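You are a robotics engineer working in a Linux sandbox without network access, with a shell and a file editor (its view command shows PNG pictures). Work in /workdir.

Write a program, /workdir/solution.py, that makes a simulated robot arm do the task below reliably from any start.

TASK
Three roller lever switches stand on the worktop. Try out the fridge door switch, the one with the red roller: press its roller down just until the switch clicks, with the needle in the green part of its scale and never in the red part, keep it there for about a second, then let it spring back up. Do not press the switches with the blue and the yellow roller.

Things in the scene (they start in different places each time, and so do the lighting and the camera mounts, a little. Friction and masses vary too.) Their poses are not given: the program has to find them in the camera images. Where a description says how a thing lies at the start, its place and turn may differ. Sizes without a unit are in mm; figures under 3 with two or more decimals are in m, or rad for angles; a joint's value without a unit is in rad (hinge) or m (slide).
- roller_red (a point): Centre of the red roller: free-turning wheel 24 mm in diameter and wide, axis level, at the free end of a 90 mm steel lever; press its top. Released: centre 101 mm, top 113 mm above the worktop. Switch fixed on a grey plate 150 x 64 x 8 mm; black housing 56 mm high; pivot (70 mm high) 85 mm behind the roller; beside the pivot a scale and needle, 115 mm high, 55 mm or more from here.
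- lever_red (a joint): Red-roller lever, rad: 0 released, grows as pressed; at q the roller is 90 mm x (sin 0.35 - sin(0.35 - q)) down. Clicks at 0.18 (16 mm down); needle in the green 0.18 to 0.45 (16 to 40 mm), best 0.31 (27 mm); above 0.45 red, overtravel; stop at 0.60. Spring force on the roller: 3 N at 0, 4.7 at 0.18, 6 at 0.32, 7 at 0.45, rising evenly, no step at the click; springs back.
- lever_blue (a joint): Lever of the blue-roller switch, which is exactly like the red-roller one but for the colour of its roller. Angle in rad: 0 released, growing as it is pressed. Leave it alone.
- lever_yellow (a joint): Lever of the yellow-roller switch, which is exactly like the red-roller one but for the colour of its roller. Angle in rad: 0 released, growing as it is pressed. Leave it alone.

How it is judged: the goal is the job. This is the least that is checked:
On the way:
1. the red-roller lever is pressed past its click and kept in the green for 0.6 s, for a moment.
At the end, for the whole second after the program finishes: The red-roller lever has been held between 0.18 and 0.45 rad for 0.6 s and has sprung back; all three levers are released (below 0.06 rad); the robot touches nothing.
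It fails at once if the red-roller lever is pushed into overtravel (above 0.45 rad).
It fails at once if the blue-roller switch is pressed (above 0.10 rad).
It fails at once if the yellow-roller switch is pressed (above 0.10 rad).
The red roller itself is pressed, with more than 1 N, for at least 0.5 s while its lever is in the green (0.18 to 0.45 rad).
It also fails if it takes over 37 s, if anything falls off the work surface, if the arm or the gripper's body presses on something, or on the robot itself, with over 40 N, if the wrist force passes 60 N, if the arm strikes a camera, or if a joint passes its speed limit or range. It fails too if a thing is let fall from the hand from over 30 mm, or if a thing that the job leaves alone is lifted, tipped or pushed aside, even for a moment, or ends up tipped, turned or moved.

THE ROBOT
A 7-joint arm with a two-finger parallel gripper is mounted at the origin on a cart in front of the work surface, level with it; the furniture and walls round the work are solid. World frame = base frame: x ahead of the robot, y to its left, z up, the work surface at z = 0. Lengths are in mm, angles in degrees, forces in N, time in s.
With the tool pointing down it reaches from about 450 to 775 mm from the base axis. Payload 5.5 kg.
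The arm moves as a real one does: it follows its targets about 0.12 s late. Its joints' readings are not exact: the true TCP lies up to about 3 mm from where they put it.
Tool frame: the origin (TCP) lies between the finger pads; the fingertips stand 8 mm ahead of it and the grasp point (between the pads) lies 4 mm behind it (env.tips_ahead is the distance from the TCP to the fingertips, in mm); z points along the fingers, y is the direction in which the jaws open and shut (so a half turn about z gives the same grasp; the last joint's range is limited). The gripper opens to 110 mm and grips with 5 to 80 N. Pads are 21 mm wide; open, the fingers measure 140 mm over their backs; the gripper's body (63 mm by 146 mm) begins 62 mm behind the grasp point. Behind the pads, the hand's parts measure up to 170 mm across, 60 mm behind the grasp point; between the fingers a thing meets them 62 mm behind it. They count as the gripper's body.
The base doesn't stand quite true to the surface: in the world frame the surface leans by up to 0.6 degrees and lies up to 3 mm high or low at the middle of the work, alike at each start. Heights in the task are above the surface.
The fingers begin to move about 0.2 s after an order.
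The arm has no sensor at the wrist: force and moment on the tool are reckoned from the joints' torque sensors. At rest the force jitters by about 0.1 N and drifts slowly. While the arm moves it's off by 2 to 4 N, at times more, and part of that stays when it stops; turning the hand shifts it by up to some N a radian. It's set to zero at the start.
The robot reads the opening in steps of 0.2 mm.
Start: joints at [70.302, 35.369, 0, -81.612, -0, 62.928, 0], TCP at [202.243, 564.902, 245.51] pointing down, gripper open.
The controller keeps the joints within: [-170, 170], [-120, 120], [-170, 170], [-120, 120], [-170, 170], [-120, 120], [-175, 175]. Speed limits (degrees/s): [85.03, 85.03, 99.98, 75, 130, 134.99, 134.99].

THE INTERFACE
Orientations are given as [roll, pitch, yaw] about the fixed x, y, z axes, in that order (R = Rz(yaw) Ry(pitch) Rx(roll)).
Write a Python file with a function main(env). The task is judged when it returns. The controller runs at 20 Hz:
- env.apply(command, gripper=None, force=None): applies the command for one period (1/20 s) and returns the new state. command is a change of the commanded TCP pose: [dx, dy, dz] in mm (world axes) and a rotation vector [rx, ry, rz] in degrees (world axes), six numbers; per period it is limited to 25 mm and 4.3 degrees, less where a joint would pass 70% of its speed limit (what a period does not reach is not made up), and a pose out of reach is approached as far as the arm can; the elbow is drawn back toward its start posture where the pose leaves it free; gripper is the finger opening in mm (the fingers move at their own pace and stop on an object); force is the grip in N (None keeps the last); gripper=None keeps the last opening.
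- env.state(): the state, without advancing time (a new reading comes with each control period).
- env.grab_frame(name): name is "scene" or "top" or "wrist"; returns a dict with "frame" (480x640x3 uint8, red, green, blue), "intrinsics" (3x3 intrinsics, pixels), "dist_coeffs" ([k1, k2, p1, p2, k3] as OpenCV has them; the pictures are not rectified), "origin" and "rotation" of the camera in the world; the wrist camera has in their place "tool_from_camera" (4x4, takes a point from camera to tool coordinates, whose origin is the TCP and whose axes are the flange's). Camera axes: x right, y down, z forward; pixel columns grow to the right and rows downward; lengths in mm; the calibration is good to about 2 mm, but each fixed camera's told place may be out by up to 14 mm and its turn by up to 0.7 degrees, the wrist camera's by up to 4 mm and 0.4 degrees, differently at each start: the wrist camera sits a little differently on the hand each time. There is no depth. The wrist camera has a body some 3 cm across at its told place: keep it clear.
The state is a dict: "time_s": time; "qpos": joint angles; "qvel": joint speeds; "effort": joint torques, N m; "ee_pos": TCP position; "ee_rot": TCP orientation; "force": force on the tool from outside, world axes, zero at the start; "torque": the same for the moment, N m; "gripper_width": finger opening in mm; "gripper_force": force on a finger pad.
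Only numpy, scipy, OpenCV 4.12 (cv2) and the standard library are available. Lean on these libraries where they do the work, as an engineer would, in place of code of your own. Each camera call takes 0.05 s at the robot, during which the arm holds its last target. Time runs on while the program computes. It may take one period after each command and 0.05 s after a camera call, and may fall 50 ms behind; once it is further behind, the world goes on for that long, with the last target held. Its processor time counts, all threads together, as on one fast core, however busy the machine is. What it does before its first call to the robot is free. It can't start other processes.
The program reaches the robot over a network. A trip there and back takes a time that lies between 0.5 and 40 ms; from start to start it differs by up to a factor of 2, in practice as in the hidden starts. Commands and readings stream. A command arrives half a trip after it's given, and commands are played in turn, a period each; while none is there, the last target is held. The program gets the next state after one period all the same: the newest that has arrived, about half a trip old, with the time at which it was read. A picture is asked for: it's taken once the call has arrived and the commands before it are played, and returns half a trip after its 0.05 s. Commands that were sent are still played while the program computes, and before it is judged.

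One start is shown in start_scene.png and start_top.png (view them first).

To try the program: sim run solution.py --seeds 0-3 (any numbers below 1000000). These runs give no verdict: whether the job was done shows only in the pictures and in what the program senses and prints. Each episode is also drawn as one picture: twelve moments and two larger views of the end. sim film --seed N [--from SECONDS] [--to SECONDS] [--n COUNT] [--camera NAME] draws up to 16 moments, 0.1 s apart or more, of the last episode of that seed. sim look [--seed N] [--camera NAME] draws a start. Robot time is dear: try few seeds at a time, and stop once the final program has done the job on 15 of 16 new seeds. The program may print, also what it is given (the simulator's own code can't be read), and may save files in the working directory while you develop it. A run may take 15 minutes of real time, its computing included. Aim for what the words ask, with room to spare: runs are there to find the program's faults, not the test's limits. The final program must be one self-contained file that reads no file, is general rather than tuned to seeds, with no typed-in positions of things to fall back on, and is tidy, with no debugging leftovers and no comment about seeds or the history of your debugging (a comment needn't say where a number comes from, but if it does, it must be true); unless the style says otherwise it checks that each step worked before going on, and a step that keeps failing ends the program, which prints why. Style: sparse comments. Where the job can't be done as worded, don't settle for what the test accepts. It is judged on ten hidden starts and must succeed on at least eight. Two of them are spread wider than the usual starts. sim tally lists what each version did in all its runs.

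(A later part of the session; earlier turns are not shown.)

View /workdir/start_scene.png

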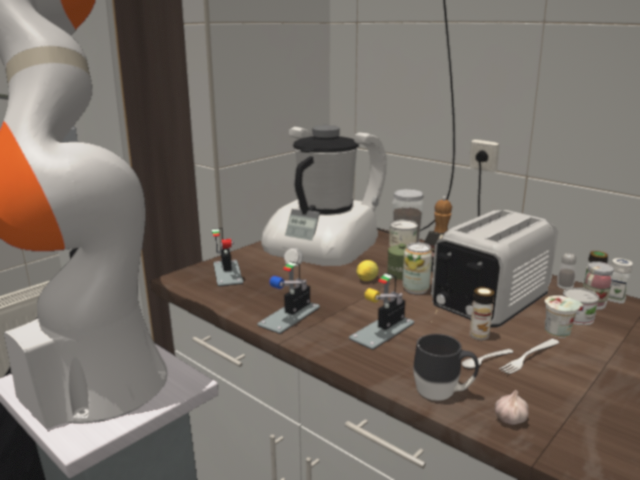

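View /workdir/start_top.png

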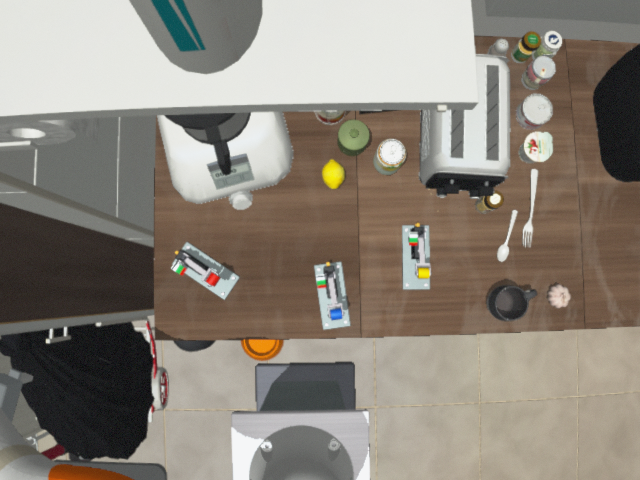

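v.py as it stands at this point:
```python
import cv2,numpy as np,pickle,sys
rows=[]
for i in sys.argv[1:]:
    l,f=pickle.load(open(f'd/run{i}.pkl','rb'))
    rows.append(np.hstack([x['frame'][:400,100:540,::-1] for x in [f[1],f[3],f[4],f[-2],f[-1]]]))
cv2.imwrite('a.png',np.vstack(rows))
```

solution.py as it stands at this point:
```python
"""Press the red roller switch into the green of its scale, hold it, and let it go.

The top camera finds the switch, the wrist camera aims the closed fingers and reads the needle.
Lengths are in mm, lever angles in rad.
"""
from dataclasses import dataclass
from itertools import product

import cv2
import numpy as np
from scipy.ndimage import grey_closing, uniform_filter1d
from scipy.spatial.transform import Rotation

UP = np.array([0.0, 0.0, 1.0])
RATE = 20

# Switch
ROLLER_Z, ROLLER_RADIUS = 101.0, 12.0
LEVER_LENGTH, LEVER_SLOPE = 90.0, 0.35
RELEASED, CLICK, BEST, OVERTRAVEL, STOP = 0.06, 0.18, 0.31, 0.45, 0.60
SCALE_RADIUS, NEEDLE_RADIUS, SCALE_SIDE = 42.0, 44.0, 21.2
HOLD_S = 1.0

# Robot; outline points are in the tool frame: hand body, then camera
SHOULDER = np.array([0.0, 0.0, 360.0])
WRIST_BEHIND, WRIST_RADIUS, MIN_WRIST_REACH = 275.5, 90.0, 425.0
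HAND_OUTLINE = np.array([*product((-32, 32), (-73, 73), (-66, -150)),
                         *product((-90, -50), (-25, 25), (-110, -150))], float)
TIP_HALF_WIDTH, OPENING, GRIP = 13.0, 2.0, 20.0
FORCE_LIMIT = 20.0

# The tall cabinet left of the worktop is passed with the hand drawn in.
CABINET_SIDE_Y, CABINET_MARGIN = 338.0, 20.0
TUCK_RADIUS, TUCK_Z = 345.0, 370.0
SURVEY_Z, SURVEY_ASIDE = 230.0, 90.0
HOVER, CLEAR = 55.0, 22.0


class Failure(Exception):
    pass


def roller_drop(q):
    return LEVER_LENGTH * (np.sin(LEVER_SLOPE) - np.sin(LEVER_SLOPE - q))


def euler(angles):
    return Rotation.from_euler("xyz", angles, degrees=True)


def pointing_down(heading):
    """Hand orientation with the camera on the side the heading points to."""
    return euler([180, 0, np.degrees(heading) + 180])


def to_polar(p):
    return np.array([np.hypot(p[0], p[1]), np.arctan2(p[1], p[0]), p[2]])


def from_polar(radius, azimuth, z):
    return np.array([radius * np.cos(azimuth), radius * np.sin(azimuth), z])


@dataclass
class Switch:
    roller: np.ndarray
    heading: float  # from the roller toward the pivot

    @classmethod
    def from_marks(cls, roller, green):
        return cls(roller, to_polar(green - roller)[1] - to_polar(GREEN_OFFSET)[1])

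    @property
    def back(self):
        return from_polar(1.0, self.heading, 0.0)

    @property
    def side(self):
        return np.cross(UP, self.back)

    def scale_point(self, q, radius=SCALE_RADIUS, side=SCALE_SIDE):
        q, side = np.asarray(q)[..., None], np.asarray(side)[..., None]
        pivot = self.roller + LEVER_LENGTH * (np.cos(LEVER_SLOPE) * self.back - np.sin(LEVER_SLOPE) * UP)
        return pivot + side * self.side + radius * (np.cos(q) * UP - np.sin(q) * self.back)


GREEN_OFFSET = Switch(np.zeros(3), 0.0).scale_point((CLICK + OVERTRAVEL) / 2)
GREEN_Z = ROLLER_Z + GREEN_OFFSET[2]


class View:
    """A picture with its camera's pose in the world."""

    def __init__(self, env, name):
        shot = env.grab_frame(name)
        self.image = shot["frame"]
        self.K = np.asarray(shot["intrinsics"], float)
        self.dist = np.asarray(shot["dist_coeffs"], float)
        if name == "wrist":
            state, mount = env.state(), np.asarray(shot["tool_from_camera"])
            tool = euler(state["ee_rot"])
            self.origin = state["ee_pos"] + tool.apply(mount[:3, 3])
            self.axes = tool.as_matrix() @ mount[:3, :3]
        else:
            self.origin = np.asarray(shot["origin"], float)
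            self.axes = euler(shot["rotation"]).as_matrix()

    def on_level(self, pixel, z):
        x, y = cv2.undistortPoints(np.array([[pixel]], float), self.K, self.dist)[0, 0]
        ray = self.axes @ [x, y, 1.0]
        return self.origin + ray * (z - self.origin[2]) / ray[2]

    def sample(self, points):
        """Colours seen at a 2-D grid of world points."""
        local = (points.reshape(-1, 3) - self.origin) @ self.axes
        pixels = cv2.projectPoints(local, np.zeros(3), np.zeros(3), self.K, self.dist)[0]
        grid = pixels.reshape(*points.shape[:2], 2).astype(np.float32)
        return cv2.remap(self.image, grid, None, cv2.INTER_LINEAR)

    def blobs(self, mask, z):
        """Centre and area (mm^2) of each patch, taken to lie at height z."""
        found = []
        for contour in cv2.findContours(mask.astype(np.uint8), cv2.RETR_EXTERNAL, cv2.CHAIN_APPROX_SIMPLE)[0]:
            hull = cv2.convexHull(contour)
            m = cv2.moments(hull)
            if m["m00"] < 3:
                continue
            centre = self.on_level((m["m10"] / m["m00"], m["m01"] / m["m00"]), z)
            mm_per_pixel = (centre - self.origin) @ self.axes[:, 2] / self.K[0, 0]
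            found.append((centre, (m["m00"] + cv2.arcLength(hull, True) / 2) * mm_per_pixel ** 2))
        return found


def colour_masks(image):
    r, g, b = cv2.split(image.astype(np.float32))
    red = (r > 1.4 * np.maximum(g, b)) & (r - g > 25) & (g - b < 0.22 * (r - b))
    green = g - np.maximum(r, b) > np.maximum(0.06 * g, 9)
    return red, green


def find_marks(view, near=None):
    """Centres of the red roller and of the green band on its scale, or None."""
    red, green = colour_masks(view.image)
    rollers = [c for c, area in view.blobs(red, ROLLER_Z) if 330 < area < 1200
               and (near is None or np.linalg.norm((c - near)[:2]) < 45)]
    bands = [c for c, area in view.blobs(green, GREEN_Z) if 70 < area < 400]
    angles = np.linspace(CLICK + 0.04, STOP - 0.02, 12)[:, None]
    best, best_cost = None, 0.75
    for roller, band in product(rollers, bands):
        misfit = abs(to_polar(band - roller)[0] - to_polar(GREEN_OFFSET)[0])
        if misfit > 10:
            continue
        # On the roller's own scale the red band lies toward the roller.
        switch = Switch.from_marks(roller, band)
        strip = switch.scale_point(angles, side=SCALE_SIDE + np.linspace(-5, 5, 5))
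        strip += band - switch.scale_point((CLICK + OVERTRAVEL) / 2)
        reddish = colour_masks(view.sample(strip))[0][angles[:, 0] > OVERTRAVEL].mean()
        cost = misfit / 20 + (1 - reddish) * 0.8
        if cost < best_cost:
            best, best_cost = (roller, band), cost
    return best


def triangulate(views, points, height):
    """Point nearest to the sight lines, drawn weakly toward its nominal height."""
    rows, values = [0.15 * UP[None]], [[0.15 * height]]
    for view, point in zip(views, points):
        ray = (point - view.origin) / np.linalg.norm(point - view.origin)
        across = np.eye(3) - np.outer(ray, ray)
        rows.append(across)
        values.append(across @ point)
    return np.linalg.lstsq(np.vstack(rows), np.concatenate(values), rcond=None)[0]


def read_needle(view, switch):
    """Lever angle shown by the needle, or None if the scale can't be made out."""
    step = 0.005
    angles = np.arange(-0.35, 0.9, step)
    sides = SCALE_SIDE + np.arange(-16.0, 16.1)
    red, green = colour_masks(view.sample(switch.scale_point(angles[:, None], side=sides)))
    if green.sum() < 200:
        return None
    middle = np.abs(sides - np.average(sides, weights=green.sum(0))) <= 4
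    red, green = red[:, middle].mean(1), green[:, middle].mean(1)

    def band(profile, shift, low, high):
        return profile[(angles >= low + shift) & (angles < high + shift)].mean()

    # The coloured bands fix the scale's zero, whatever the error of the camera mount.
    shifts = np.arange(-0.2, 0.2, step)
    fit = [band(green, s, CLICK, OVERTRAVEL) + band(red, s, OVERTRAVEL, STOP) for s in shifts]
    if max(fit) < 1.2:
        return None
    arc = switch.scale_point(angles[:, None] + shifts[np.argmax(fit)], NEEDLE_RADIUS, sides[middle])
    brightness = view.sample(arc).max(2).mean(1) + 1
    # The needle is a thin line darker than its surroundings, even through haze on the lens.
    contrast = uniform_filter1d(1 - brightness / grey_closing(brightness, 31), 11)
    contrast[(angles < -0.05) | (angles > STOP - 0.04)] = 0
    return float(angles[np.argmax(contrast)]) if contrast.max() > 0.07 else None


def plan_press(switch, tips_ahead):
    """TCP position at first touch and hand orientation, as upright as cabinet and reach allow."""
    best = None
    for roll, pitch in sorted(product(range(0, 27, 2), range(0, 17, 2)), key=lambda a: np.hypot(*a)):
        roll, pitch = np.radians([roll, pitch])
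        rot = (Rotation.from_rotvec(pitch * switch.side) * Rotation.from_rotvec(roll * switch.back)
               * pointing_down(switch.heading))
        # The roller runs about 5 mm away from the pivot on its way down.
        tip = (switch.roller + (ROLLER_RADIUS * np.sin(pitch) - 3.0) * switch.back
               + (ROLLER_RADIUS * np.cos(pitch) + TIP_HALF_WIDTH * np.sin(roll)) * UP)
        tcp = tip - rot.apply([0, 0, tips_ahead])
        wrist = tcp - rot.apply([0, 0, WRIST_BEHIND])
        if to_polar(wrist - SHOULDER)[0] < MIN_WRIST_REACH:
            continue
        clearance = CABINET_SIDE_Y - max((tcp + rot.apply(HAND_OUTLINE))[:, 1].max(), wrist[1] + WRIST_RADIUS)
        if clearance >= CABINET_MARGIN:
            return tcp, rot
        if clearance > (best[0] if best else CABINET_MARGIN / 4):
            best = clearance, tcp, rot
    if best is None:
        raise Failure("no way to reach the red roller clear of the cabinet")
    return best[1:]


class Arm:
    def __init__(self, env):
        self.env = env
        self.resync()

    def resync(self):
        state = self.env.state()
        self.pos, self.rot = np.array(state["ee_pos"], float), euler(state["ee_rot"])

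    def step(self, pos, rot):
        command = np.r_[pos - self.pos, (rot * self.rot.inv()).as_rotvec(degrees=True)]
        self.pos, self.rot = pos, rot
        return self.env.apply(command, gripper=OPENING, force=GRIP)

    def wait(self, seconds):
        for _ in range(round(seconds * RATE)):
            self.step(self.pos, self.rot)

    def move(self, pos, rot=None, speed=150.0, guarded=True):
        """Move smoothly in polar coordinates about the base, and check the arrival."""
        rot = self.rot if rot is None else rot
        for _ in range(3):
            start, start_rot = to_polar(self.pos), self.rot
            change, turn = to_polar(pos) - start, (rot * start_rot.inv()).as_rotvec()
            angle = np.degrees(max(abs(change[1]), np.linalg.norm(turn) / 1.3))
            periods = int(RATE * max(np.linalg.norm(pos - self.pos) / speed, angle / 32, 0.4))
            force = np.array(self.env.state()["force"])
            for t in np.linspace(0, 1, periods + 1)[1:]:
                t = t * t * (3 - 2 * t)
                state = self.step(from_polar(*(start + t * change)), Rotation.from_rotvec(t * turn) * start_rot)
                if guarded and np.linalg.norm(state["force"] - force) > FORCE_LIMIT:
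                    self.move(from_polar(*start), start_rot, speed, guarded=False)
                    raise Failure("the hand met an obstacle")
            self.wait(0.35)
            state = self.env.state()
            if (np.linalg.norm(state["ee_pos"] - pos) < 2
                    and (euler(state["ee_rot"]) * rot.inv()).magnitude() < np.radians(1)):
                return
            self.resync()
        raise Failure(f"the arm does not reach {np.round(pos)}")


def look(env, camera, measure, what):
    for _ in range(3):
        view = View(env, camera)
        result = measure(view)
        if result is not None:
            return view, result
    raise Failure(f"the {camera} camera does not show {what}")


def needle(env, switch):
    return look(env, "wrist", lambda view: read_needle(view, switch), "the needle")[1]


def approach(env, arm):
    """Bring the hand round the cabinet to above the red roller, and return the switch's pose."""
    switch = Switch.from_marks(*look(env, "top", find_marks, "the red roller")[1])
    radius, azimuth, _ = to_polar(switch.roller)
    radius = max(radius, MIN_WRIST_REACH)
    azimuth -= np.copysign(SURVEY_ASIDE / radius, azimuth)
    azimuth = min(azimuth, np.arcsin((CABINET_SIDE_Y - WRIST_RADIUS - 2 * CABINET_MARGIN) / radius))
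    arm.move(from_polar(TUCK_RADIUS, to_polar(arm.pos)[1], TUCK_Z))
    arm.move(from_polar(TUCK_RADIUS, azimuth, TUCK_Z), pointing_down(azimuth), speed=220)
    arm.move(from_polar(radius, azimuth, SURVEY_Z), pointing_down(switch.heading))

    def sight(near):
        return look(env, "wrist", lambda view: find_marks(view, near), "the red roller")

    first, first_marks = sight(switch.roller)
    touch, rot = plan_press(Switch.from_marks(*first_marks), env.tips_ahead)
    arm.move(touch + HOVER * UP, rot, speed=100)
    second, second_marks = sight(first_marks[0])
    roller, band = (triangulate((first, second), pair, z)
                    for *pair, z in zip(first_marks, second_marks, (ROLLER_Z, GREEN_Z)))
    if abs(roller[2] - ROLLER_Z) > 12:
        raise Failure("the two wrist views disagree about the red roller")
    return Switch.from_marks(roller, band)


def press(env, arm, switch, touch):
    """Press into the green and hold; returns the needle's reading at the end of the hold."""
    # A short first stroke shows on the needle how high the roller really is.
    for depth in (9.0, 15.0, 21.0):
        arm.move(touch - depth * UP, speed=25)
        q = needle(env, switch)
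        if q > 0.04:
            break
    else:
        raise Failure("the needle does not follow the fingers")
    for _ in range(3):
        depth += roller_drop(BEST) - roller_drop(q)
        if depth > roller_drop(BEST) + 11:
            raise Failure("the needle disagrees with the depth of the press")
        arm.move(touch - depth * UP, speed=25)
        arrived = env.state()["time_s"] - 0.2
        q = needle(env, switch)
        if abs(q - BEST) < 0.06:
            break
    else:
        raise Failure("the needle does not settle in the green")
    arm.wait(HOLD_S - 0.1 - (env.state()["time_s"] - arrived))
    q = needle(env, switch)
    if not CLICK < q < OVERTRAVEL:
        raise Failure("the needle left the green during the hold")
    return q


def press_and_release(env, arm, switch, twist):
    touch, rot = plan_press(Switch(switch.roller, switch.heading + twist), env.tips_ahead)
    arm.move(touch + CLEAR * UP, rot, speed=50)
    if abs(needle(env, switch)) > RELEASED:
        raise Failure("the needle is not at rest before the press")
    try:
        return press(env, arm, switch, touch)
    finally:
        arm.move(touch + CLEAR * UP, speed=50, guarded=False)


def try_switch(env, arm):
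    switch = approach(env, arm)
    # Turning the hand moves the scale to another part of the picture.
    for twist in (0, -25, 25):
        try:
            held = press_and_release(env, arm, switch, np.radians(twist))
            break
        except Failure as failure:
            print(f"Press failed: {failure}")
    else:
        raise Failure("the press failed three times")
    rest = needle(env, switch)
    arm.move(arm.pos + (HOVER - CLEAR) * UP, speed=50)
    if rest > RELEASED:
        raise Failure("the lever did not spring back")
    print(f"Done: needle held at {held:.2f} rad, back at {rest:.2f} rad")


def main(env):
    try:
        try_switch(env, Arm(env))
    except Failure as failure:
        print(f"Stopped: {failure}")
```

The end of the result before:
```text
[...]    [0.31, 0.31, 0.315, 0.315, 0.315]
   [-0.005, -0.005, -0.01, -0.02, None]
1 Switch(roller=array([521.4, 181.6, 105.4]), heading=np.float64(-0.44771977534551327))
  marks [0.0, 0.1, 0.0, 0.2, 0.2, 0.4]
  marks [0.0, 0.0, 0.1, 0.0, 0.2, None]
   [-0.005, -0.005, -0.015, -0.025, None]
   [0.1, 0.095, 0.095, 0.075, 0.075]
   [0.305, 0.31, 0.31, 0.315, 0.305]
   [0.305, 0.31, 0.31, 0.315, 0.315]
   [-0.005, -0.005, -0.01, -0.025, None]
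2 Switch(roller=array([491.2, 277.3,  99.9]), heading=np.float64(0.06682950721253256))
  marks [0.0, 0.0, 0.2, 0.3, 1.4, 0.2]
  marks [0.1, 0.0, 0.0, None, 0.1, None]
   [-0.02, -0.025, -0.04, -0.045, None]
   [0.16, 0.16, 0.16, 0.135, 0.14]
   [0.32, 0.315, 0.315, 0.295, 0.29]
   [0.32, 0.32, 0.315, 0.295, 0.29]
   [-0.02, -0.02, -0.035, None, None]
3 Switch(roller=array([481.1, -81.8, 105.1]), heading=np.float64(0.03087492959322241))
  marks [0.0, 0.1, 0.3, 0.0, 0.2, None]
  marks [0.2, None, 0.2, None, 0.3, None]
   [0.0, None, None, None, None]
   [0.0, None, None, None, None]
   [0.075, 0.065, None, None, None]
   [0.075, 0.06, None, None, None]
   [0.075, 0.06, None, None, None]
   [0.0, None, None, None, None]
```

```bash
cd /workdir; python3 - <<'E'
s=open('solution.py').read()
def rep(a,b):
    global s
    assert s.count(a)==1,a
    s=s.replace(a,b)
rep("HOVER, CLEAR = 55.0, 22.0\n","""HOVER, CLEAR = 55.0, 22.0

# Each retry turns the hand, which moves the switch to another part of the picture.
TWISTS = np.radians([0, -25, 25])
""")
i=s.index("def approach");j=s.index("def press(")
s=s[:i]+'''def with_retries(action, what):
    for twist in TWISTS:
        try:
            return action(twist)
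        except Failure as failure:
            print(f"Trouble {what}: {failure}")
    raise Failure(f"{what} failed {len(TWISTS)} times")


def approach(env, arm):
    """Bring the hand round the cabinet to above the red roller, and return the switch's pose."""
    rough = Switch.from_marks(*look(env, "top", find_marks, "the red roller")[1])
    radius, azimuth, _ = to_polar(rough.roller)
    radius = max(radius, MIN_WRIST_REACH)
    azimuth -= np.copysign(SURVEY_ASIDE / radius, azimuth)
    azimuth = min(azimuth, np.arcsin((CABINET_SIDE_Y - WRIST_RADIUS - 2 * CABINET_MARGIN) / radius))
    arm.move(from_polar(TUCK_RADIUS, to_polar(arm.pos)[1], TUCK_Z))
    arm.move(from_polar(TUCK_RADIUS, azimuth, TUCK_Z), pointing_down(azimuth), speed=220)

    def from_aside(twist):
        arm.move(from_polar(radius, azimuth, SURVEY_Z), pointing_down(rough.heading + twist))
        return look(env, "wrist", lambda view: find_marks(view, rough.roller), "the red roller")

    first, first_marks = with_retries(from_aside, "finding the switch")
    closer = Switch.from_marks(*first_marks)

    def from_above(twist):
        touch, rot = plan_press(closer.roller, closer.heading + twist, env.tips_ahead)
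        arm.move(touch + HOVER * UP, rot, speed=100)
        return look(env, "wrist", lambda view: find_marks(view, closer.roller), "the red roller")

    second, second_marks = with_retries(from_above, "aiming at the roller")
    roller, band = (triangulate((first, second), pair, z)
                    for *pair, z in zip(first_marks, second_marks, (ROLLER_Z, GREEN_Z)))
    if abs(roller[2] - ROLLER_Z) > 14:
        raise Failure("the two wrist views disagree about the red roller")
    return Switch.from_marks(roller, band)


'''+s[j:]
i=s.index("    # Turning the hand moves");j=s.index("    rest = needle")
s=s[:i]+'''    held = with_retries(lambda twist: press_and_release(env, arm, switch, twist), "pressing")
'''+s[j:]
rep("plan_press(Switch(switch.roller, switch.heading + twist), env.tips_ahead)","plan_press(switch.roller, switch.heading + twist, env.tips_ahead)")
rep("def plan_press(switch, tips_ahead):","def plan_press(roller, heading, tips_ahead):")
rep("""    best = None
    for roll""","""    back = from_polar(1.0, heading, 0.0)
    best = None
    for roll""")
rep("""        rot = (Rotation.from_rotvec(pitch * switch.side) * Rotation.from_rotvec(roll * switch.back)
               * pointing_down(switch.heading))""","""        rot = (Rotation.from_rotvec(pitch * np.cross(UP, back)) * Rotation.from_rotvec(roll * back)
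               * pointing_down(heading))""")
rep("(switch.roller + (ROLLER_RADIUS * np.sin(pitch) - 3.0) * switch.back","(roller + (ROLLER_RADIUS * np.sin(pitch) - 3.0) * back")
open('solution.py','w').write(s)
t=open('tail.txt').read()
t=t.replace("def pp2(sw, t):","def pp2(ro, h, t):").replace("pp(sw, t)","pp(ro, h, t)").replace("sw.roller.round(1), round(np.degrees(sw.heading), 1)","ro.round(1), round(np.degrees(h), 1)")
open('tail.txt','w').write(t)
E
cat solution.py tail.txt > dbg.py; cat >> dbg.py <<'E'
MIN_WRIST_REACH = 470.0
_press = press
_n = [0]
def press(env, arm, sw, touch):
    _n[0] += 1
    if _n[0] % 2: raise Failure("forced")
    return _press(env, arm, sw, touch)
E
sim run dbg.py --seeds 101; sim run solution.py --seeds 2000; python3 v.py 4
```

View /workdir/a.png

```text
seed 101: ran (18.17 s)
  peaks (forces smoothed over 0.04 s; joint_speed as a share of its limit): {'wrist_N': 5.78, 'joint_speed': 0.42}
  printed:
    roller [423.5  10.8 101. ] -29.2 touch [424.5  10.2 120.6] [180. -12. 151.]
    roller [424.7   8.7 104.4] -28.1 touch [425.7   8.2 124. ] [180. -12. 152.]
    t 9.31 z 145.9 q 0.0 F [ 4.2 -0.2  0.6]
    Trouble pressing: forced
    roller [424.7   8.7 104.4] -53.1 touch [426.2   6.7 123.6] [-180.  -16.  127.]
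    t 11.07 z 145.6 q 0.0 F [ 5.2 -2.7 -1.3]
    t 12.68 z 114.7 q 0.11 F [ 6.5 -3.   3.3]
    t 13.79 z 96.9 q 0.295 F [ 6.8 -2.   5.2]
    t 14.50 z 96.9 q 0.295 F [ 6.7 -2.5  5.2]
    t 15.86 z 145.6 q 0.0 F [ 3.5 -2.2 -0.8]
    Done: needle held at 0.30 rad, back at 0.00 rad
    qmin [  -7.   -5.  -36. -114.   -3.   46.   -0.] qmax [ 70.  37.   1. -82.  21.  71.  38.]
    saved 4
seed 101 drawn, picture: /workdir/pics/film_13_101.png
1 run
seed 2000: ran (16.18 s)
  peaks (forces smoothed over 0.04 s; joint_speed as a share of its limit): {'wrist_N': 5.94, 'joint_speed': 0.42}
  printed:
    Done: needle held at 0.33 rad, back at 0.00 rad
seed 2000 drawn, picture: /workdir/pics/film_14_2000.png
1 run
```

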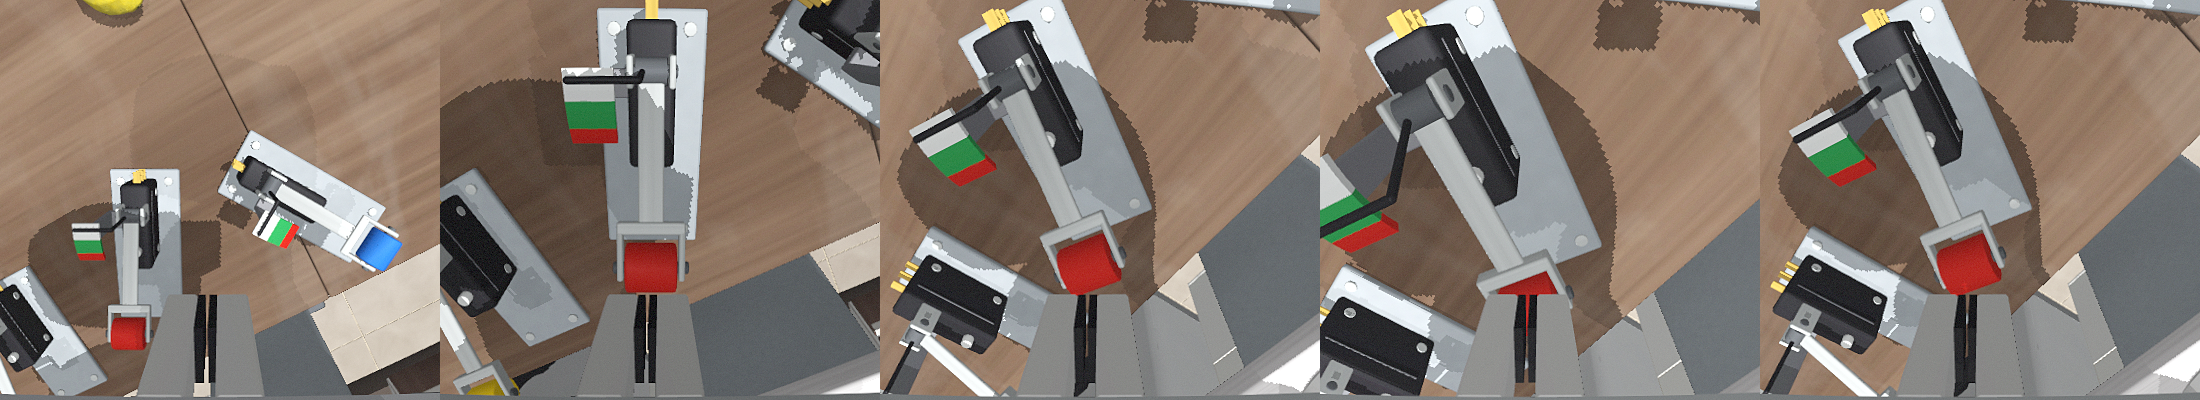

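```bash
cd /workdir; python3 - <<'E'
s=open('solution.py').read()
s=s.replace('''rough = Switch.from_marks(*look(env, "top", find_marks, "the red roller")[1])''','''_, (rough, _) = look(env, "top", find_marks, "the red roller")''')
s=s.replace("rough.heading + twist","azimuth + twist").replace("rough.roller","rough")
open('solution.py','w').write(s)
E
sim run solution.py --seeds 3000-3007 | grep -v drawn
```

```text
seed 3000: ran (16.2 s)
  peaks (forces smoothed over 0.04 s; joint_speed as a share of its limit): {'wrist_N': 5.91, 'joint_speed': 0.41}
  printed:
    Done: needle held at 0.31 rad, back at 0.00 rad
seed 3001: ran (17.65 s)
  peaks (forces smoothed over 0.04 s; joint_speed as a share of its limit): {'wrist_N': 5.8, 'joint_speed': 0.43}
  printed:
    Done: needle held at 0.30 rad, back at 0.00 rad
seed 3002: ran (15.69 s)
  peaks (forces smoothed over 0.04 s; joint_speed as a share of its limit): {'wrist_N': 5.7, 'joint_speed': 0.4}
  printed:
    Done: needle held at 0.31 rad, back at 0.00 rad
seed 3003: ran (15.9 s)
  peaks (forces smoothed over 0.04 s; joint_speed as a share of its limit): {'wrist_N': 5.72, 'joint_speed': 0.42}
  printed:
    Done: needle held at 0.32 rad, back at -0.00 rad
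seed 3004: ran (16.35 s)
  peaks (forces smoothed over 0.04 s; joint_speed as a share of its limit): {'wrist_N': 5.86, 'joint_speed': 0.42}
  printed:
    Done: needle held at 0.31 rad, back at -0.00 rad
seed 3005: ran (18.35 s)
  peaks (forces smoothed over 0.04 s; joint_speed as a share of its limit): {'wrist_N': 5.75, 'joint_speed': 0.46}
  printed:
    Done: needle held at 0.31 rad, back at 0.01 rad
seed 3006: ran (15.76 s)
  peaks (forces smoothed over 0.04 s; joint_speed as a share of its limit): {'wrist_N': 5.62, 'joint_speed': 0.39}
  printed:
    Done: needle held at 0.31 rad, back at -0.00 rad
seed 3007: ran (17.51 s)
  peaks (forces smoothed over 0.04 s; joint_speed as a share of its limit): {'wrist_N': 5.94, 'joint_speed': 0.42}
  printed:
    Done: needle held at 0.31 rad, back at 0.00 rad
8 run
```

```bash
cd /workdir; sim run solution.py --seeds 3008-3015; sim film --seed 3005 --from 12 --to 17 --n 16 --camera wrist; sim tally; cat solution.py
```

```text
seed 3008: ran (17.6 s)
  peaks (forces smoothed over 0.04 s; joint_speed as a share of its limit): {'wrist_N': 5.77, 'joint_speed': 0.49}
  printed:
    Done: needle held at 0.31 rad, back at 0.01 rad
seed 3009: ran (15.47 s)
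  peaks (forces smoothed over 0.04 s; joint_speed as a share of its limit): {'wrist_N': 5.65, 'joint_speed': 0.4}
  printed:
    Done: needle held at 0.31 rad, back at 0.00 rad
seed 3010: ran (16.27 s)
  peaks (forces smoothed over 0.04 s; joint_speed as a share of its limit): {'wrist_N': 5.91, 'joint_speed': 0.41}
  printed:
    Done: needle held at 0.31 rad, back at 0.00 rad
seed 3011: ran (16.21 s)
  peaks (forces smoothed over 0.04 s; joint_speed as a share of its limit): {'wrist_N': 5.75, 'joint_speed': 0.41}
  printed:
    Done: needle held at 0.31 rad, back at 0.00 rad
seed 3012: ran (16.45 s)
  peaks (forces smoothed over 0.04 s; joint_speed as a share of its limit): {'wrist_N': 5.74, 'joint_speed': 0.41}
  printed:
    Done: needle held at 0.31 rad, back at 0.00 rad
seed 3013: ran (17.3 s)
  peaks (forces smoothed over 0.04 s; joint_speed as a share of its limit): {'wrist_N': 6.0, 'joint_speed': 0.43}
  printed:
    Done: needle held at 0.31 rad, back at 0.00 rad
seed 3014: ran (16.45 s)
  peaks (forces smoothed over 0.04 s; joint_speed as a share of its limit): {'wrist_N': 5.61, 'joint_speed': 0.41}
  printed:
    Done: needle held at 0.31 rad, back at 0.00 rad
seed 3015: ran (17.38 s)
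  peaks (forces smoothed over 0.04 s; joint_speed as a share of its limit): {'wrist_N': 5.87, 'joint_speed': 0.49}
  printed:
    Done: needle held at 0.31 rad, back at -0.00 rad
seed 3008 drawn, picture: /workdir/pics/film_30_3008.png
seed 3009 drawn, picture: /workdir/pics/film_30_3009.png
seed 3010 drawn, picture: /workdir/pics/film_30_3010.png
seed 3011 drawn, picture: /workdir/pics/film_30_3011.png
seed 3012 drawn, picture: /workdir/pics/film_30_3012.png
seed 3013 drawn, picture: /workdir/pics/film_30_3013.png
seed 3014 drawn, picture: /workdir/pics/film_30_3014.png
seed 3015 drawn, picture: /workdir/pics/film_30_3015.png
8 run
picture: /workdir/pics/part_0_3005.png
version 1, probe.py: 1 runs, on seeds 1; peak wrist force 0 N, highest fall 0 mm, largest shift of a thing to be left alone 0 mm
version 2, probe.py: 1 runs, on seeds 1; peak wrist force 1 N, highest fall 0 mm, largest shift of a thing to be left alone 0 mm
version 3, dbg.py: 3 runs, on seeds 104,110,119; peak wrist force 6 N, highest fall 0 mm, largest shift of a thing to be left alone 0 mm
version 4, solution.py: 6 runs, on seeds 2000-2005; peak wrist force 6 N, highest fall 0 mm, largest shift of a thing to be left alone 0 mm
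version 5, dbg.py: 1 runs, on seeds 2000; peak wrist force 4 N, highest fall 0 mm, largest shift of a thing to be left alone 0 mm
version 6, dbg.py: 1 runs, on seeds 101; peak wrist force 6 N, highest fall 0 mm, largest shift of a thing to be left alone 0 mm
version 7, solution.py: 1 runs, on seeds 2000; peak wrist force 6 N, highest fall 0 mm, largest shift of a thing to be left alone 0 mm
version 8, solution.py as it stands: 16 runs, on seeds 3000-3015; peak wrist force 6 N, highest fall 0 mm, largest shift of a thing to be left alone 0 mm
"""Press the red roller switch into the green of its scale, hold it, and let it go.

The top camera finds the switch, the wrist camera aims the closed fingers and reads the needle.
Lengths are in mm, lever angles in rad.
"""
from dataclasses import dataclass
from itertools import product

import cv2
import numpy as np
from scipy.ndimage import grey_closing, uniform_filter1d
from scipy.spatial.transform import Rotation

UP = np.array([0.0, 0.0, 1.0])
RATE = 20

# Switch
ROLLER_Z, ROLLER_RADIUS = 101.0, 12.0
LEVER_LENGTH, LEVER_SLOPE = 90.0, 0.35
RELEASED, CLICK, BEST, OVERTRAVEL, STOP = 0.06, 0.18, 0.31, 0.45, 0.60
SCALE_RADIUS, NEEDLE_RADIUS, SCALE_SIDE = 42.0, 44.0, 21.2
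HOLD_S = 1.0

# Robot; outline points are in the tool frame: hand body, then camera
SHOULDER = np.array([0.0, 0.0, 360.0])
WRIST_BEHIND, WRIST_RADIUS, MIN_WRIST_REACH = 275.5, 90.0, 425.0
HAND_OUTLINE = np.array([*product((-32, 32), (-73, 73), (-66, -150)),
                         *product((-90, -50), (-25, 25), (-110, -150))], float)
TIP_HALF_WIDTH, OPENING, GRIP = 13.0, 2.0, 20.0
FORCE_LIMIT = 20.0

# The tall cabinet left of the worktop is passed with the hand drawn in.
CABINET_SIDE_Y, CABINET_MARGIN = 338.0, 20.0
TUCK_RADIUS, TUCK_Z = 345.0, 370.0
SURVEY_Z, SURVEY_ASIDE = 230.0, 90.0
HOVER, CLEAR = 55.0, 22.0

# Each retry turns the hand, which moves the switch to another part of the picture.
TWISTS = np.radians([0, -25, 25])


class Failure(Exception):
    pass


def roller_drop(q):
    return LEVER_LENGTH * (np.sin(LEVER_SLOPE) - np.sin(LEVER_SLOPE - q))


def euler(angles):
    return Rotation.from_euler("xyz", angles, degrees=True)


def pointing_down(heading):
    """Hand orientation with the camera on the side the heading points to."""
    return euler([180, 0, np.degrees(heading) + 180])


def to_polar(p):
    return np.array([np.hypot(p[0], p[1]), np.arctan2(p[1], p[0]), p[2]])


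def from_polar(radius, azimuth, z):
    return np.array([radius * np.cos(azimuth), radius * np.sin(azimuth), z])


@dataclass
class Switch:
    roller: np.ndarray
    heading: float  # from the roller toward the pivot

    @classmethod
    def from_marks(cls, roller, green):
        return cls(roller, to_polar(green - roller)[1] - to_polar(GREEN_OFFSET)[1])

    @property
    def back(self):
        return from_polar(1.0, self.heading, 0.0)

    @property
    def side(self):
        return np.cross(UP, self.back)

    def scale_point(self, q, radius=SCALE_RADIUS, side=SCALE_SIDE):
        q, side = np.asarray(q)[..., None], np.asarray(side)[..., None]
        pivot = self.roller + LEVER_LENGTH * (np.cos(LEVER_SLOPE) * self.back - np.sin(LEVER_SLOPE) * UP)
        return pivot + side * self.side + radius * (np.cos(q) * UP - np.sin(q) * self.back)


GREEN_OFFSET = Switch(np.zeros(3), 0.0).scale_point((CLICK + OVERTRAVEL) / 2)
GREEN_Z = ROLLER_Z + GREEN_OFFSET[2]


class View:
    """A picture with its camera's pose in the world."""

    def __init__(self, env, name):
        shot = env.grab_frame(name)
        self.image = shot["frame"]
        self.K = np.asarray(shot["intrinsics"], float)
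        self.dist = np.asarray(shot["dist_coeffs"], float)
        if name == "wrist":
            state, mount = env.state(), np.asarray(shot["tool_from_camera"])
            tool = euler(state["ee_rot"])
            self.origin = state["ee_pos"] + tool.apply(mount[:3, 3])
            self.axes = tool.as_matrix() @ mount[:3, :3]
        else:
            self.origin = np.asarray(shot["origin"], float)
            self.axes = euler(shot["rotation"]).as_matrix()

    def on_level(self, pixel, z):
        x, y = cv2.undistortPoints(np.array([[pixel]], float), self.K, self.dist)[0, 0]
        ray = self.axes @ [x, y, 1.0]
        return self.origin + ray * (z - self.origin[2]) / ray[2]

    def sample(self, points):
        """Colours seen at a 2-D grid of world points."""
        local = (points.reshape(-1, 3) - self.origin) @ self.axes
        pixels = cv2.projectPoints(local, np.zeros(3), np.zeros(3), self.K, self.dist)[0]
        grid = pixels.reshape(*points.shape[:2], 2).astype(np.float32)
        return cv2.remap(self.image, grid, None, cv2.INTER_LINEAR)

    def blobs(self, mask, z):
        """Centre and area (mm^2) of each patch, taken to lie at height z."""
        found = []
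        for contour in cv2.findContours(mask.astype(np.uint8), cv2.RETR_EXTERNAL, cv2.CHAIN_APPROX_SIMPLE)[0]:
            hull = cv2.convexHull(contour)
            m = cv2.moments(hull)
            if m["m00"] < 3:
                continue
            centre = self.on_level((m["m10"] / m["m00"], m["m01"] / m["m00"]), z)
            mm_per_pixel = (centre - self.origin) @ self.axes[:, 2] / self.K[0, 0]
            found.append((centre, (m["m00"] + cv2.arcLength(hull, True) / 2) * mm_per_pixel ** 2))
        return found


def colour_masks(image):
    r, g, b = cv2.split(image.astype(np.float32))
    red = (r > 1.4 * np.maximum(g, b)) & (r - g > 25) & (g - b < 0.22 * (r - b))
    green = g - np.maximum(r, b) > np.maximum(0.06 * g, 9)
    return red, green


def find_marks(view, near=None):
    """Centres of the red roller and of the green band on its scale, or None."""
    red, green = colour_masks(view.image)
    rollers = [c for c, area in view.blobs(red, ROLLER_Z) if 330 < area < 1200
               and (near is None or np.linalg.norm((c - near)[:2]) < 45)]
    bands = [c for c, area in view.blobs(green, GREEN_Z) if 70 < area < 400]
    angles = np.linspace(CLICK + 0.04, STOP - 0.02, 12)[:, None]
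    best, best_cost = None, 0.75
    for roller, band in product(rollers, bands):
        misfit = abs(to_polar(band - roller)[0] - to_polar(GREEN_OFFSET)[0])
        if misfit > 10:
            continue
        # On the roller's own scale the red band lies toward the roller.
        switch = Switch.from_marks(roller, band)
        strip = switch.scale_point(angles, side=SCALE_SIDE + np.linspace(-5, 5, 5))
        strip += band - switch.scale_point((CLICK + OVERTRAVEL) / 2)
        reddish = colour_masks(view.sample(strip))[0][angles[:, 0] > OVERTRAVEL].mean()
        cost = misfit / 20 + (1 - reddish) * 0.8
        if cost < best_cost:
            best, best_cost = (roller, band), cost
    return best


def triangulate(views, points, height):
    """Point nearest to the sight lines, drawn weakly toward its nominal height."""
    rows, values = [0.15 * UP[None]], [[0.15 * height]]
    for view, point in zip(views, points):
        ray = (point - view.origin) / np.linalg.norm(point - view.origin)
        across = np.eye(3) - np.outer(ray, ray)
        rows.append(across)
        values.append(across @ point)
    return np.linalg.lstsq(np.vstack(rows), np.concatenate(values), rcond=None)[0]


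def read_needle(view, switch):
    """Lever angle shown by the needle, or None if the scale can't be made out."""
    step = 0.005
    angles = np.arange(-0.35, 0.9, step)
    sides = SCALE_SIDE + np.arange(-16.0, 16.1)
    red, green = colour_masks(view.sample(switch.scale_point(angles[:, None], side=sides)))
    if green.sum() < 200:
        return None
    middle = np.abs(sides - np.average(sides, weights=green.sum(0))) <= 4
    red, green = red[:, middle].mean(1), green[:, middle].mean(1)

    def band(profile, shift, low, high):
        return profile[(angles >= low + shift) & (angles < high + shift)].mean()

    # The coloured bands fix the scale's zero, whatever the error of the camera mount.
    shifts = np.arange(-0.2, 0.2, step)
    fit = [band(green, s, CLICK, OVERTRAVEL) + band(red, s, OVERTRAVEL, STOP) for s in shifts]
    if max(fit) < 1.2:
        return None
    arc = switch.scale_point(angles[:, None] + shifts[np.argmax(fit)], NEEDLE_RADIUS, sides[middle])
    brightness = view.sample(arc).max(2).mean(1) + 1
    # The needle is a thin line darker than its surroundings, even through haze on the lens.
    contrast = uniform_filter1d(1 - brightness / grey_closing(brightness, 31), 11)
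    contrast[(angles < -0.05) | (angles > STOP - 0.04)] = 0
    return float(angles[np.argmax(contrast)]) if contrast.max() > 0.07 else None


def plan_press(roller, heading, tips_ahead):
    """TCP position at first touch and hand orientation, as upright as cabinet and reach allow."""
    back = from_polar(1.0, heading, 0.0)
    best = None
    for roll, pitch in sorted(product(range(0, 27, 2), range(0, 17, 2)), key=lambda a: np.hypot(*a)):
        roll, pitch = np.radians([roll, pitch])
        rot = (Rotation.from_rotvec(pitch * np.cross(UP, back)) * Rotation.from_rotvec(roll * back)
               * pointing_down(heading))
        # The roller runs about 5 mm away from the pivot on its way down.
        tip = (roller + (ROLLER_RADIUS * np.sin(pitch) - 3.0) * back
               + (ROLLER_RADIUS * np.cos(pitch) + TIP_HALF_WIDTH * np.sin(roll)) * UP)
        tcp = tip - rot.apply([0, 0, tips_ahead])
        wrist = tcp - rot.apply([0, 0, WRIST_BEHIND])
        if to_polar(wrist - SHOULDER)[0] < MIN_WRIST_REACH:
            continue
        clearance = CABINET_SIDE_Y - max((tcp + rot.apply(HAND_OUTLINE))[:, 1].max(), wrist[1] + WRIST_RADIUS)
        if clearance >= CABINET_MARGIN:
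            return tcp, rot
        if clearance > (best[0] if best else CABINET_MARGIN / 4):
            best = clearance, tcp, rot
    if best is None:
        raise Failure("no way to reach the red roller clear of the cabinet")
    return best[1:]


class Arm:
    def __init__(self, env):
        self.env = env
        self.resync()

    def resync(self):
        state = self.env.state()
        self.pos, self.rot = np.array(state["ee_pos"], float), euler(state["ee_rot"])

    def step(self, pos, rot):
        command = np.r_[pos - self.pos, (rot * self.rot.inv()).as_rotvec(degrees=True)]
        self.pos, self.rot = pos, rot
        return self.env.apply(command, gripper=OPENING, force=GRIP)

    def wait(self, seconds):
        for _ in range(round(seconds * RATE)):
            self.step(self.pos, self.rot)

    def move(self, pos, rot=None, speed=150.0, guarded=True):
        """Move smoothly in polar coordinates about the base, and check the arrival."""
        rot = self.rot if rot is None else rot
        for _ in range(3):
            start, start_rot = to_polar(self.pos), self.rot
            change, turn = to_polar(pos) - start, (rot * start_rot.inv()).as_rotvec()
            angle = np.degrees(max(abs(change[1]), np.linalg.norm(turn) / 1.3))
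            periods = int(RATE * max(np.linalg.norm(pos - self.pos) / speed, angle / 32, 0.4))
            force = np.array(self.env.state()["force"])
            for t in np.linspace(0, 1, periods + 1)[1:]:
                t = t * t * (3 - 2 * t)
                state = self.step(from_polar(*(start + t * change)), Rotation.from_rotvec(t * turn) * start_rot)
                if guarded and np.linalg.norm(state["force"] - force) > FORCE_LIMIT:
                    self.move(from_polar(*start), start_rot, speed, guarded=False)
                    raise Failure("the hand met an obstacle")
            self.wait(0.35)
            state = self.env.state()
            if (np.linalg.norm(state["ee_pos"] - pos) < 2
                    and (euler(state["ee_rot"]) * rot.inv()).magnitude() < np.radians(1)):
                return
            self.resync()
        raise Failure(f"the arm does not reach {np.round(pos)}")


def look(env, camera, measure, what):
    for _ in range(3):
        view = View(env, camera)
        result = measure(view)
        if result is not None:
            return view, result
    raise Failure(f"the {camera} camera does not show {what}")


def needle(env, switch):
    return look(env, "wrist", lambda view: read_needle(view, switch), "the needle")[1]


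def with_retries(action, what):
    for twist in TWISTS:
        try:
            return action(twist)
        except Failure as failure:
            print(f"Trouble {what}: {failure}")
    raise Failure(f"{what} failed {len(TWISTS)} times")


def approach(env, arm):
    """Bring the hand round the cabinet to above the red roller, and return the switch's pose."""
    _, (rough, _) = look(env, "top", find_marks, "the red roller")
    radius, azimuth, _ = to_polar(rough)
    radius = max(radius, MIN_WRIST_REACH)
    azimuth -= np.copysign(SURVEY_ASIDE / radius, azimuth)
    azimuth = min(azimuth, np.arcsin((CABINET_SIDE_Y - WRIST_RADIUS - 2 * CABINET_MARGIN) / radius))
    arm.move(from_polar(TUCK_RADIUS, to_polar(arm.pos)[1], TUCK_Z))
    arm.move(from_polar(TUCK_RADIUS, azimuth, TUCK_Z), pointing_down(azimuth), speed=220)

    def from_aside(twist):
        arm.move(from_polar(radius, azimuth, SURVEY_Z), pointing_down(azimuth + twist))
        return look(env, "wrist", lambda view: find_marks(view, rough), "the red roller")

    first, first_marks = with_retries(from_aside, "finding the switch")
    closer = Switch.from_marks(*first_marks)

    def from_above(twist):
        touch, rot = plan_press(closer.roller, closer.heading + twist, env.tips_ahead)
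        arm.move(touch + HOVER * UP, rot, speed=100)
        return look(env, "wrist", lambda view: find_marks(view, closer.roller), "the red roller")

    second, second_marks = with_retries(from_above, "aiming at the roller")
    roller, band = (triangulate((first, second), pair, z)
                    for *pair, z in zip(first_marks, second_marks, (ROLLER_Z, GREEN_Z)))
    if abs(roller[2] - ROLLER_Z) > 14:
        raise Failure("the two wrist views disagree about the red roller")
    return Switch.from_marks(roller, band)


def press(env, arm, switch, touch):
    """Press into the green and hold; returns the needle's reading at the end of the hold."""
    # A short first stroke shows on the needle how high the roller really is.
    for depth in (9.0, 15.0, 21.0):
        arm.move(touch - depth * UP, speed=25)
        q = needle(env, switch)
        if q > 0.04:
            break
    else:
        raise Failure("the needle does not follow the fingers")
    for _ in range(3):
        depth += roller_drop(BEST) - roller_drop(q)
        if depth > roller_drop(BEST) + 11:
            raise Failure("the needle disagrees with the depth of the press")
        arm.move(touch - depth * UP, speed=25)
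        arrived = env.state()["time_s"] - 0.2
        q = needle(env, switch)
        if abs(q - BEST) < 0.06:
            break
    else:
        raise Failure("the needle does not settle in the green")
    arm.wait(HOLD_S - 0.1 - (env.state()["time_s"] - arrived))
    q = needle(env, switch)
    if not CLICK < q < OVERTRAVEL:
        raise Failure("the needle left the green during the hold")
    return q


def press_and_release(env, arm, switch, twist):
    touch, rot = plan_press(switch.roller, switch.heading + twist, env.tips_ahead)
    arm.move(touch + CLEAR * UP, rot, speed=50)
    if abs(needle(env, switch)) > RELEASED:
        raise Failure("the needle is not at rest before the press")
    try:
        return press(env, arm, switch, touch)
    finally:
        arm.move(touch + CLEAR * UP, speed=50, guarded=False)


def try_switch(env, arm):
    switch = approach(env, arm)
    held = with_retries(lambda twist: press_and_release(env, arm, switch, twist), "pressing")
    rest = needle(env, switch)
    arm.move(arm.pos + (HOVER - CLEAR) * UP, speed=50)
    if rest > RELEASED:
        raise Failure("the lever did not spring back")
    print(f"Done: needle held at {held:.2f} rad, back at {rest:.2f} rad")


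def main(env):
    try:
        try_switch(env, Arm(env))
    except Failure as failure:
        print(f"Stopped: {failure}")
```

View /workdir/pics/part_0_3005.png

View /workdir/pics/film_30_3015.png

```bash
cd /workdir; rm -rf dbg.py probe.py g.py g2.py off*.py v.py tail.txt a.png b.png d __pycache__; ls
```

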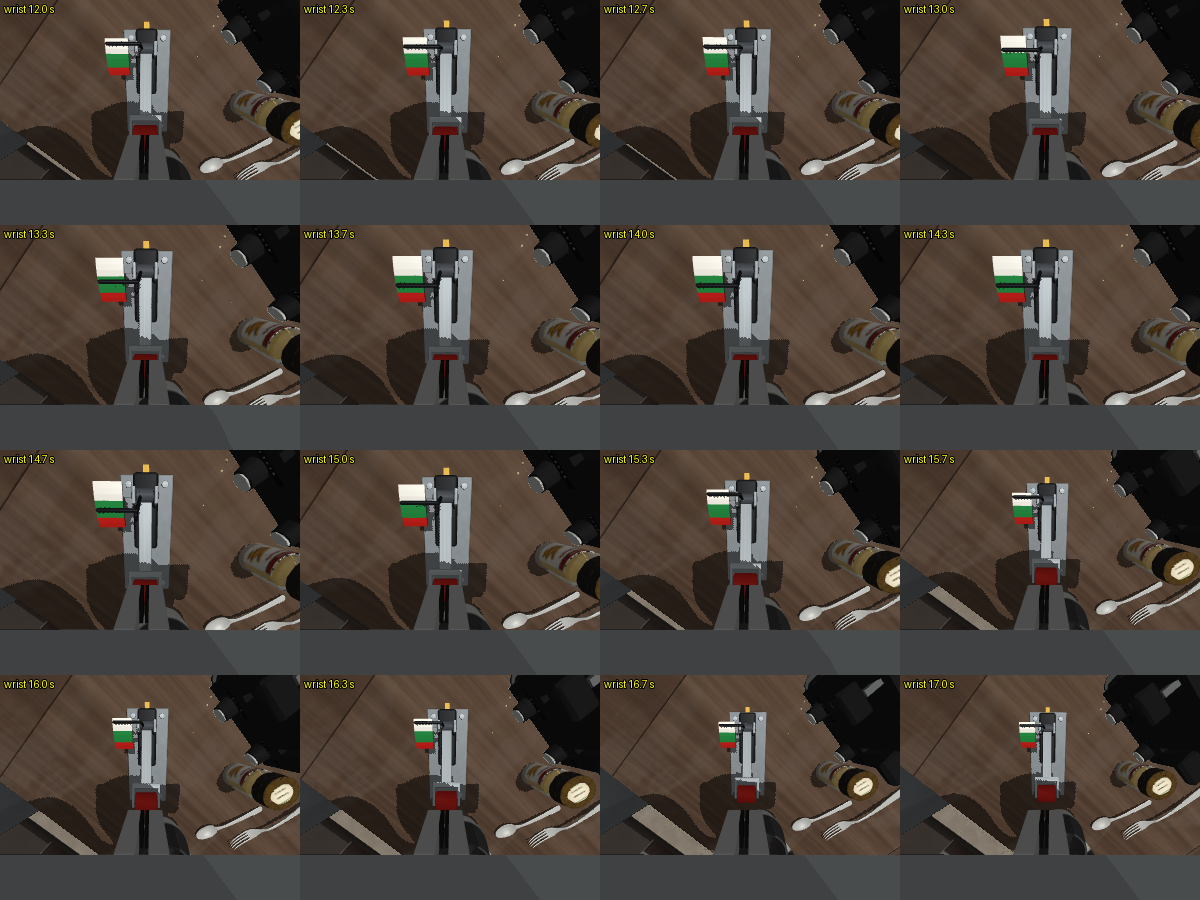

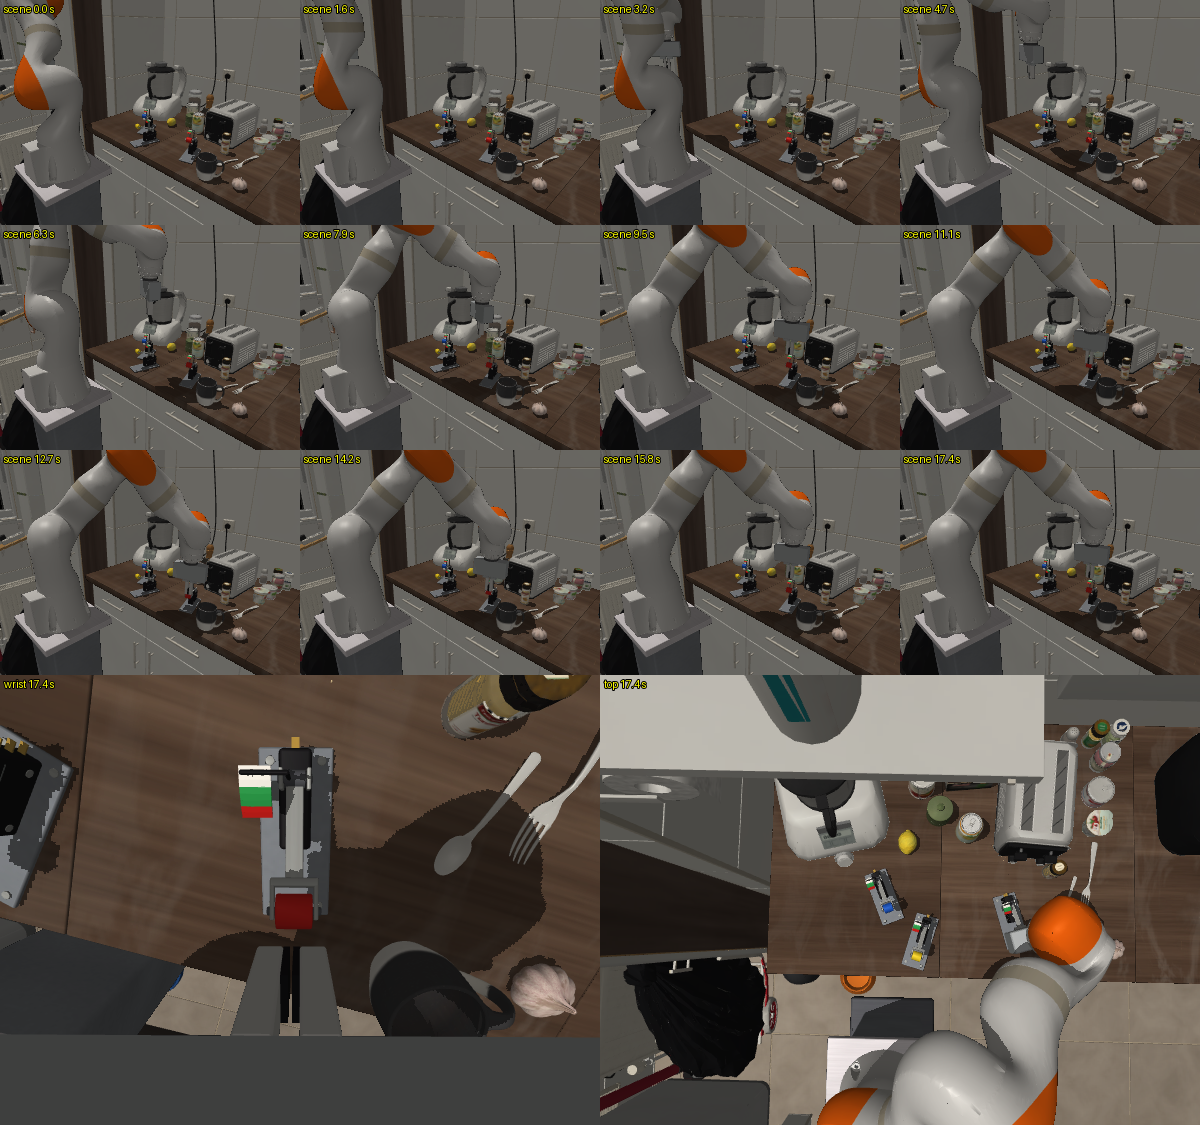

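```text
pics
solution.py
start_scene.png
start_top.png
```

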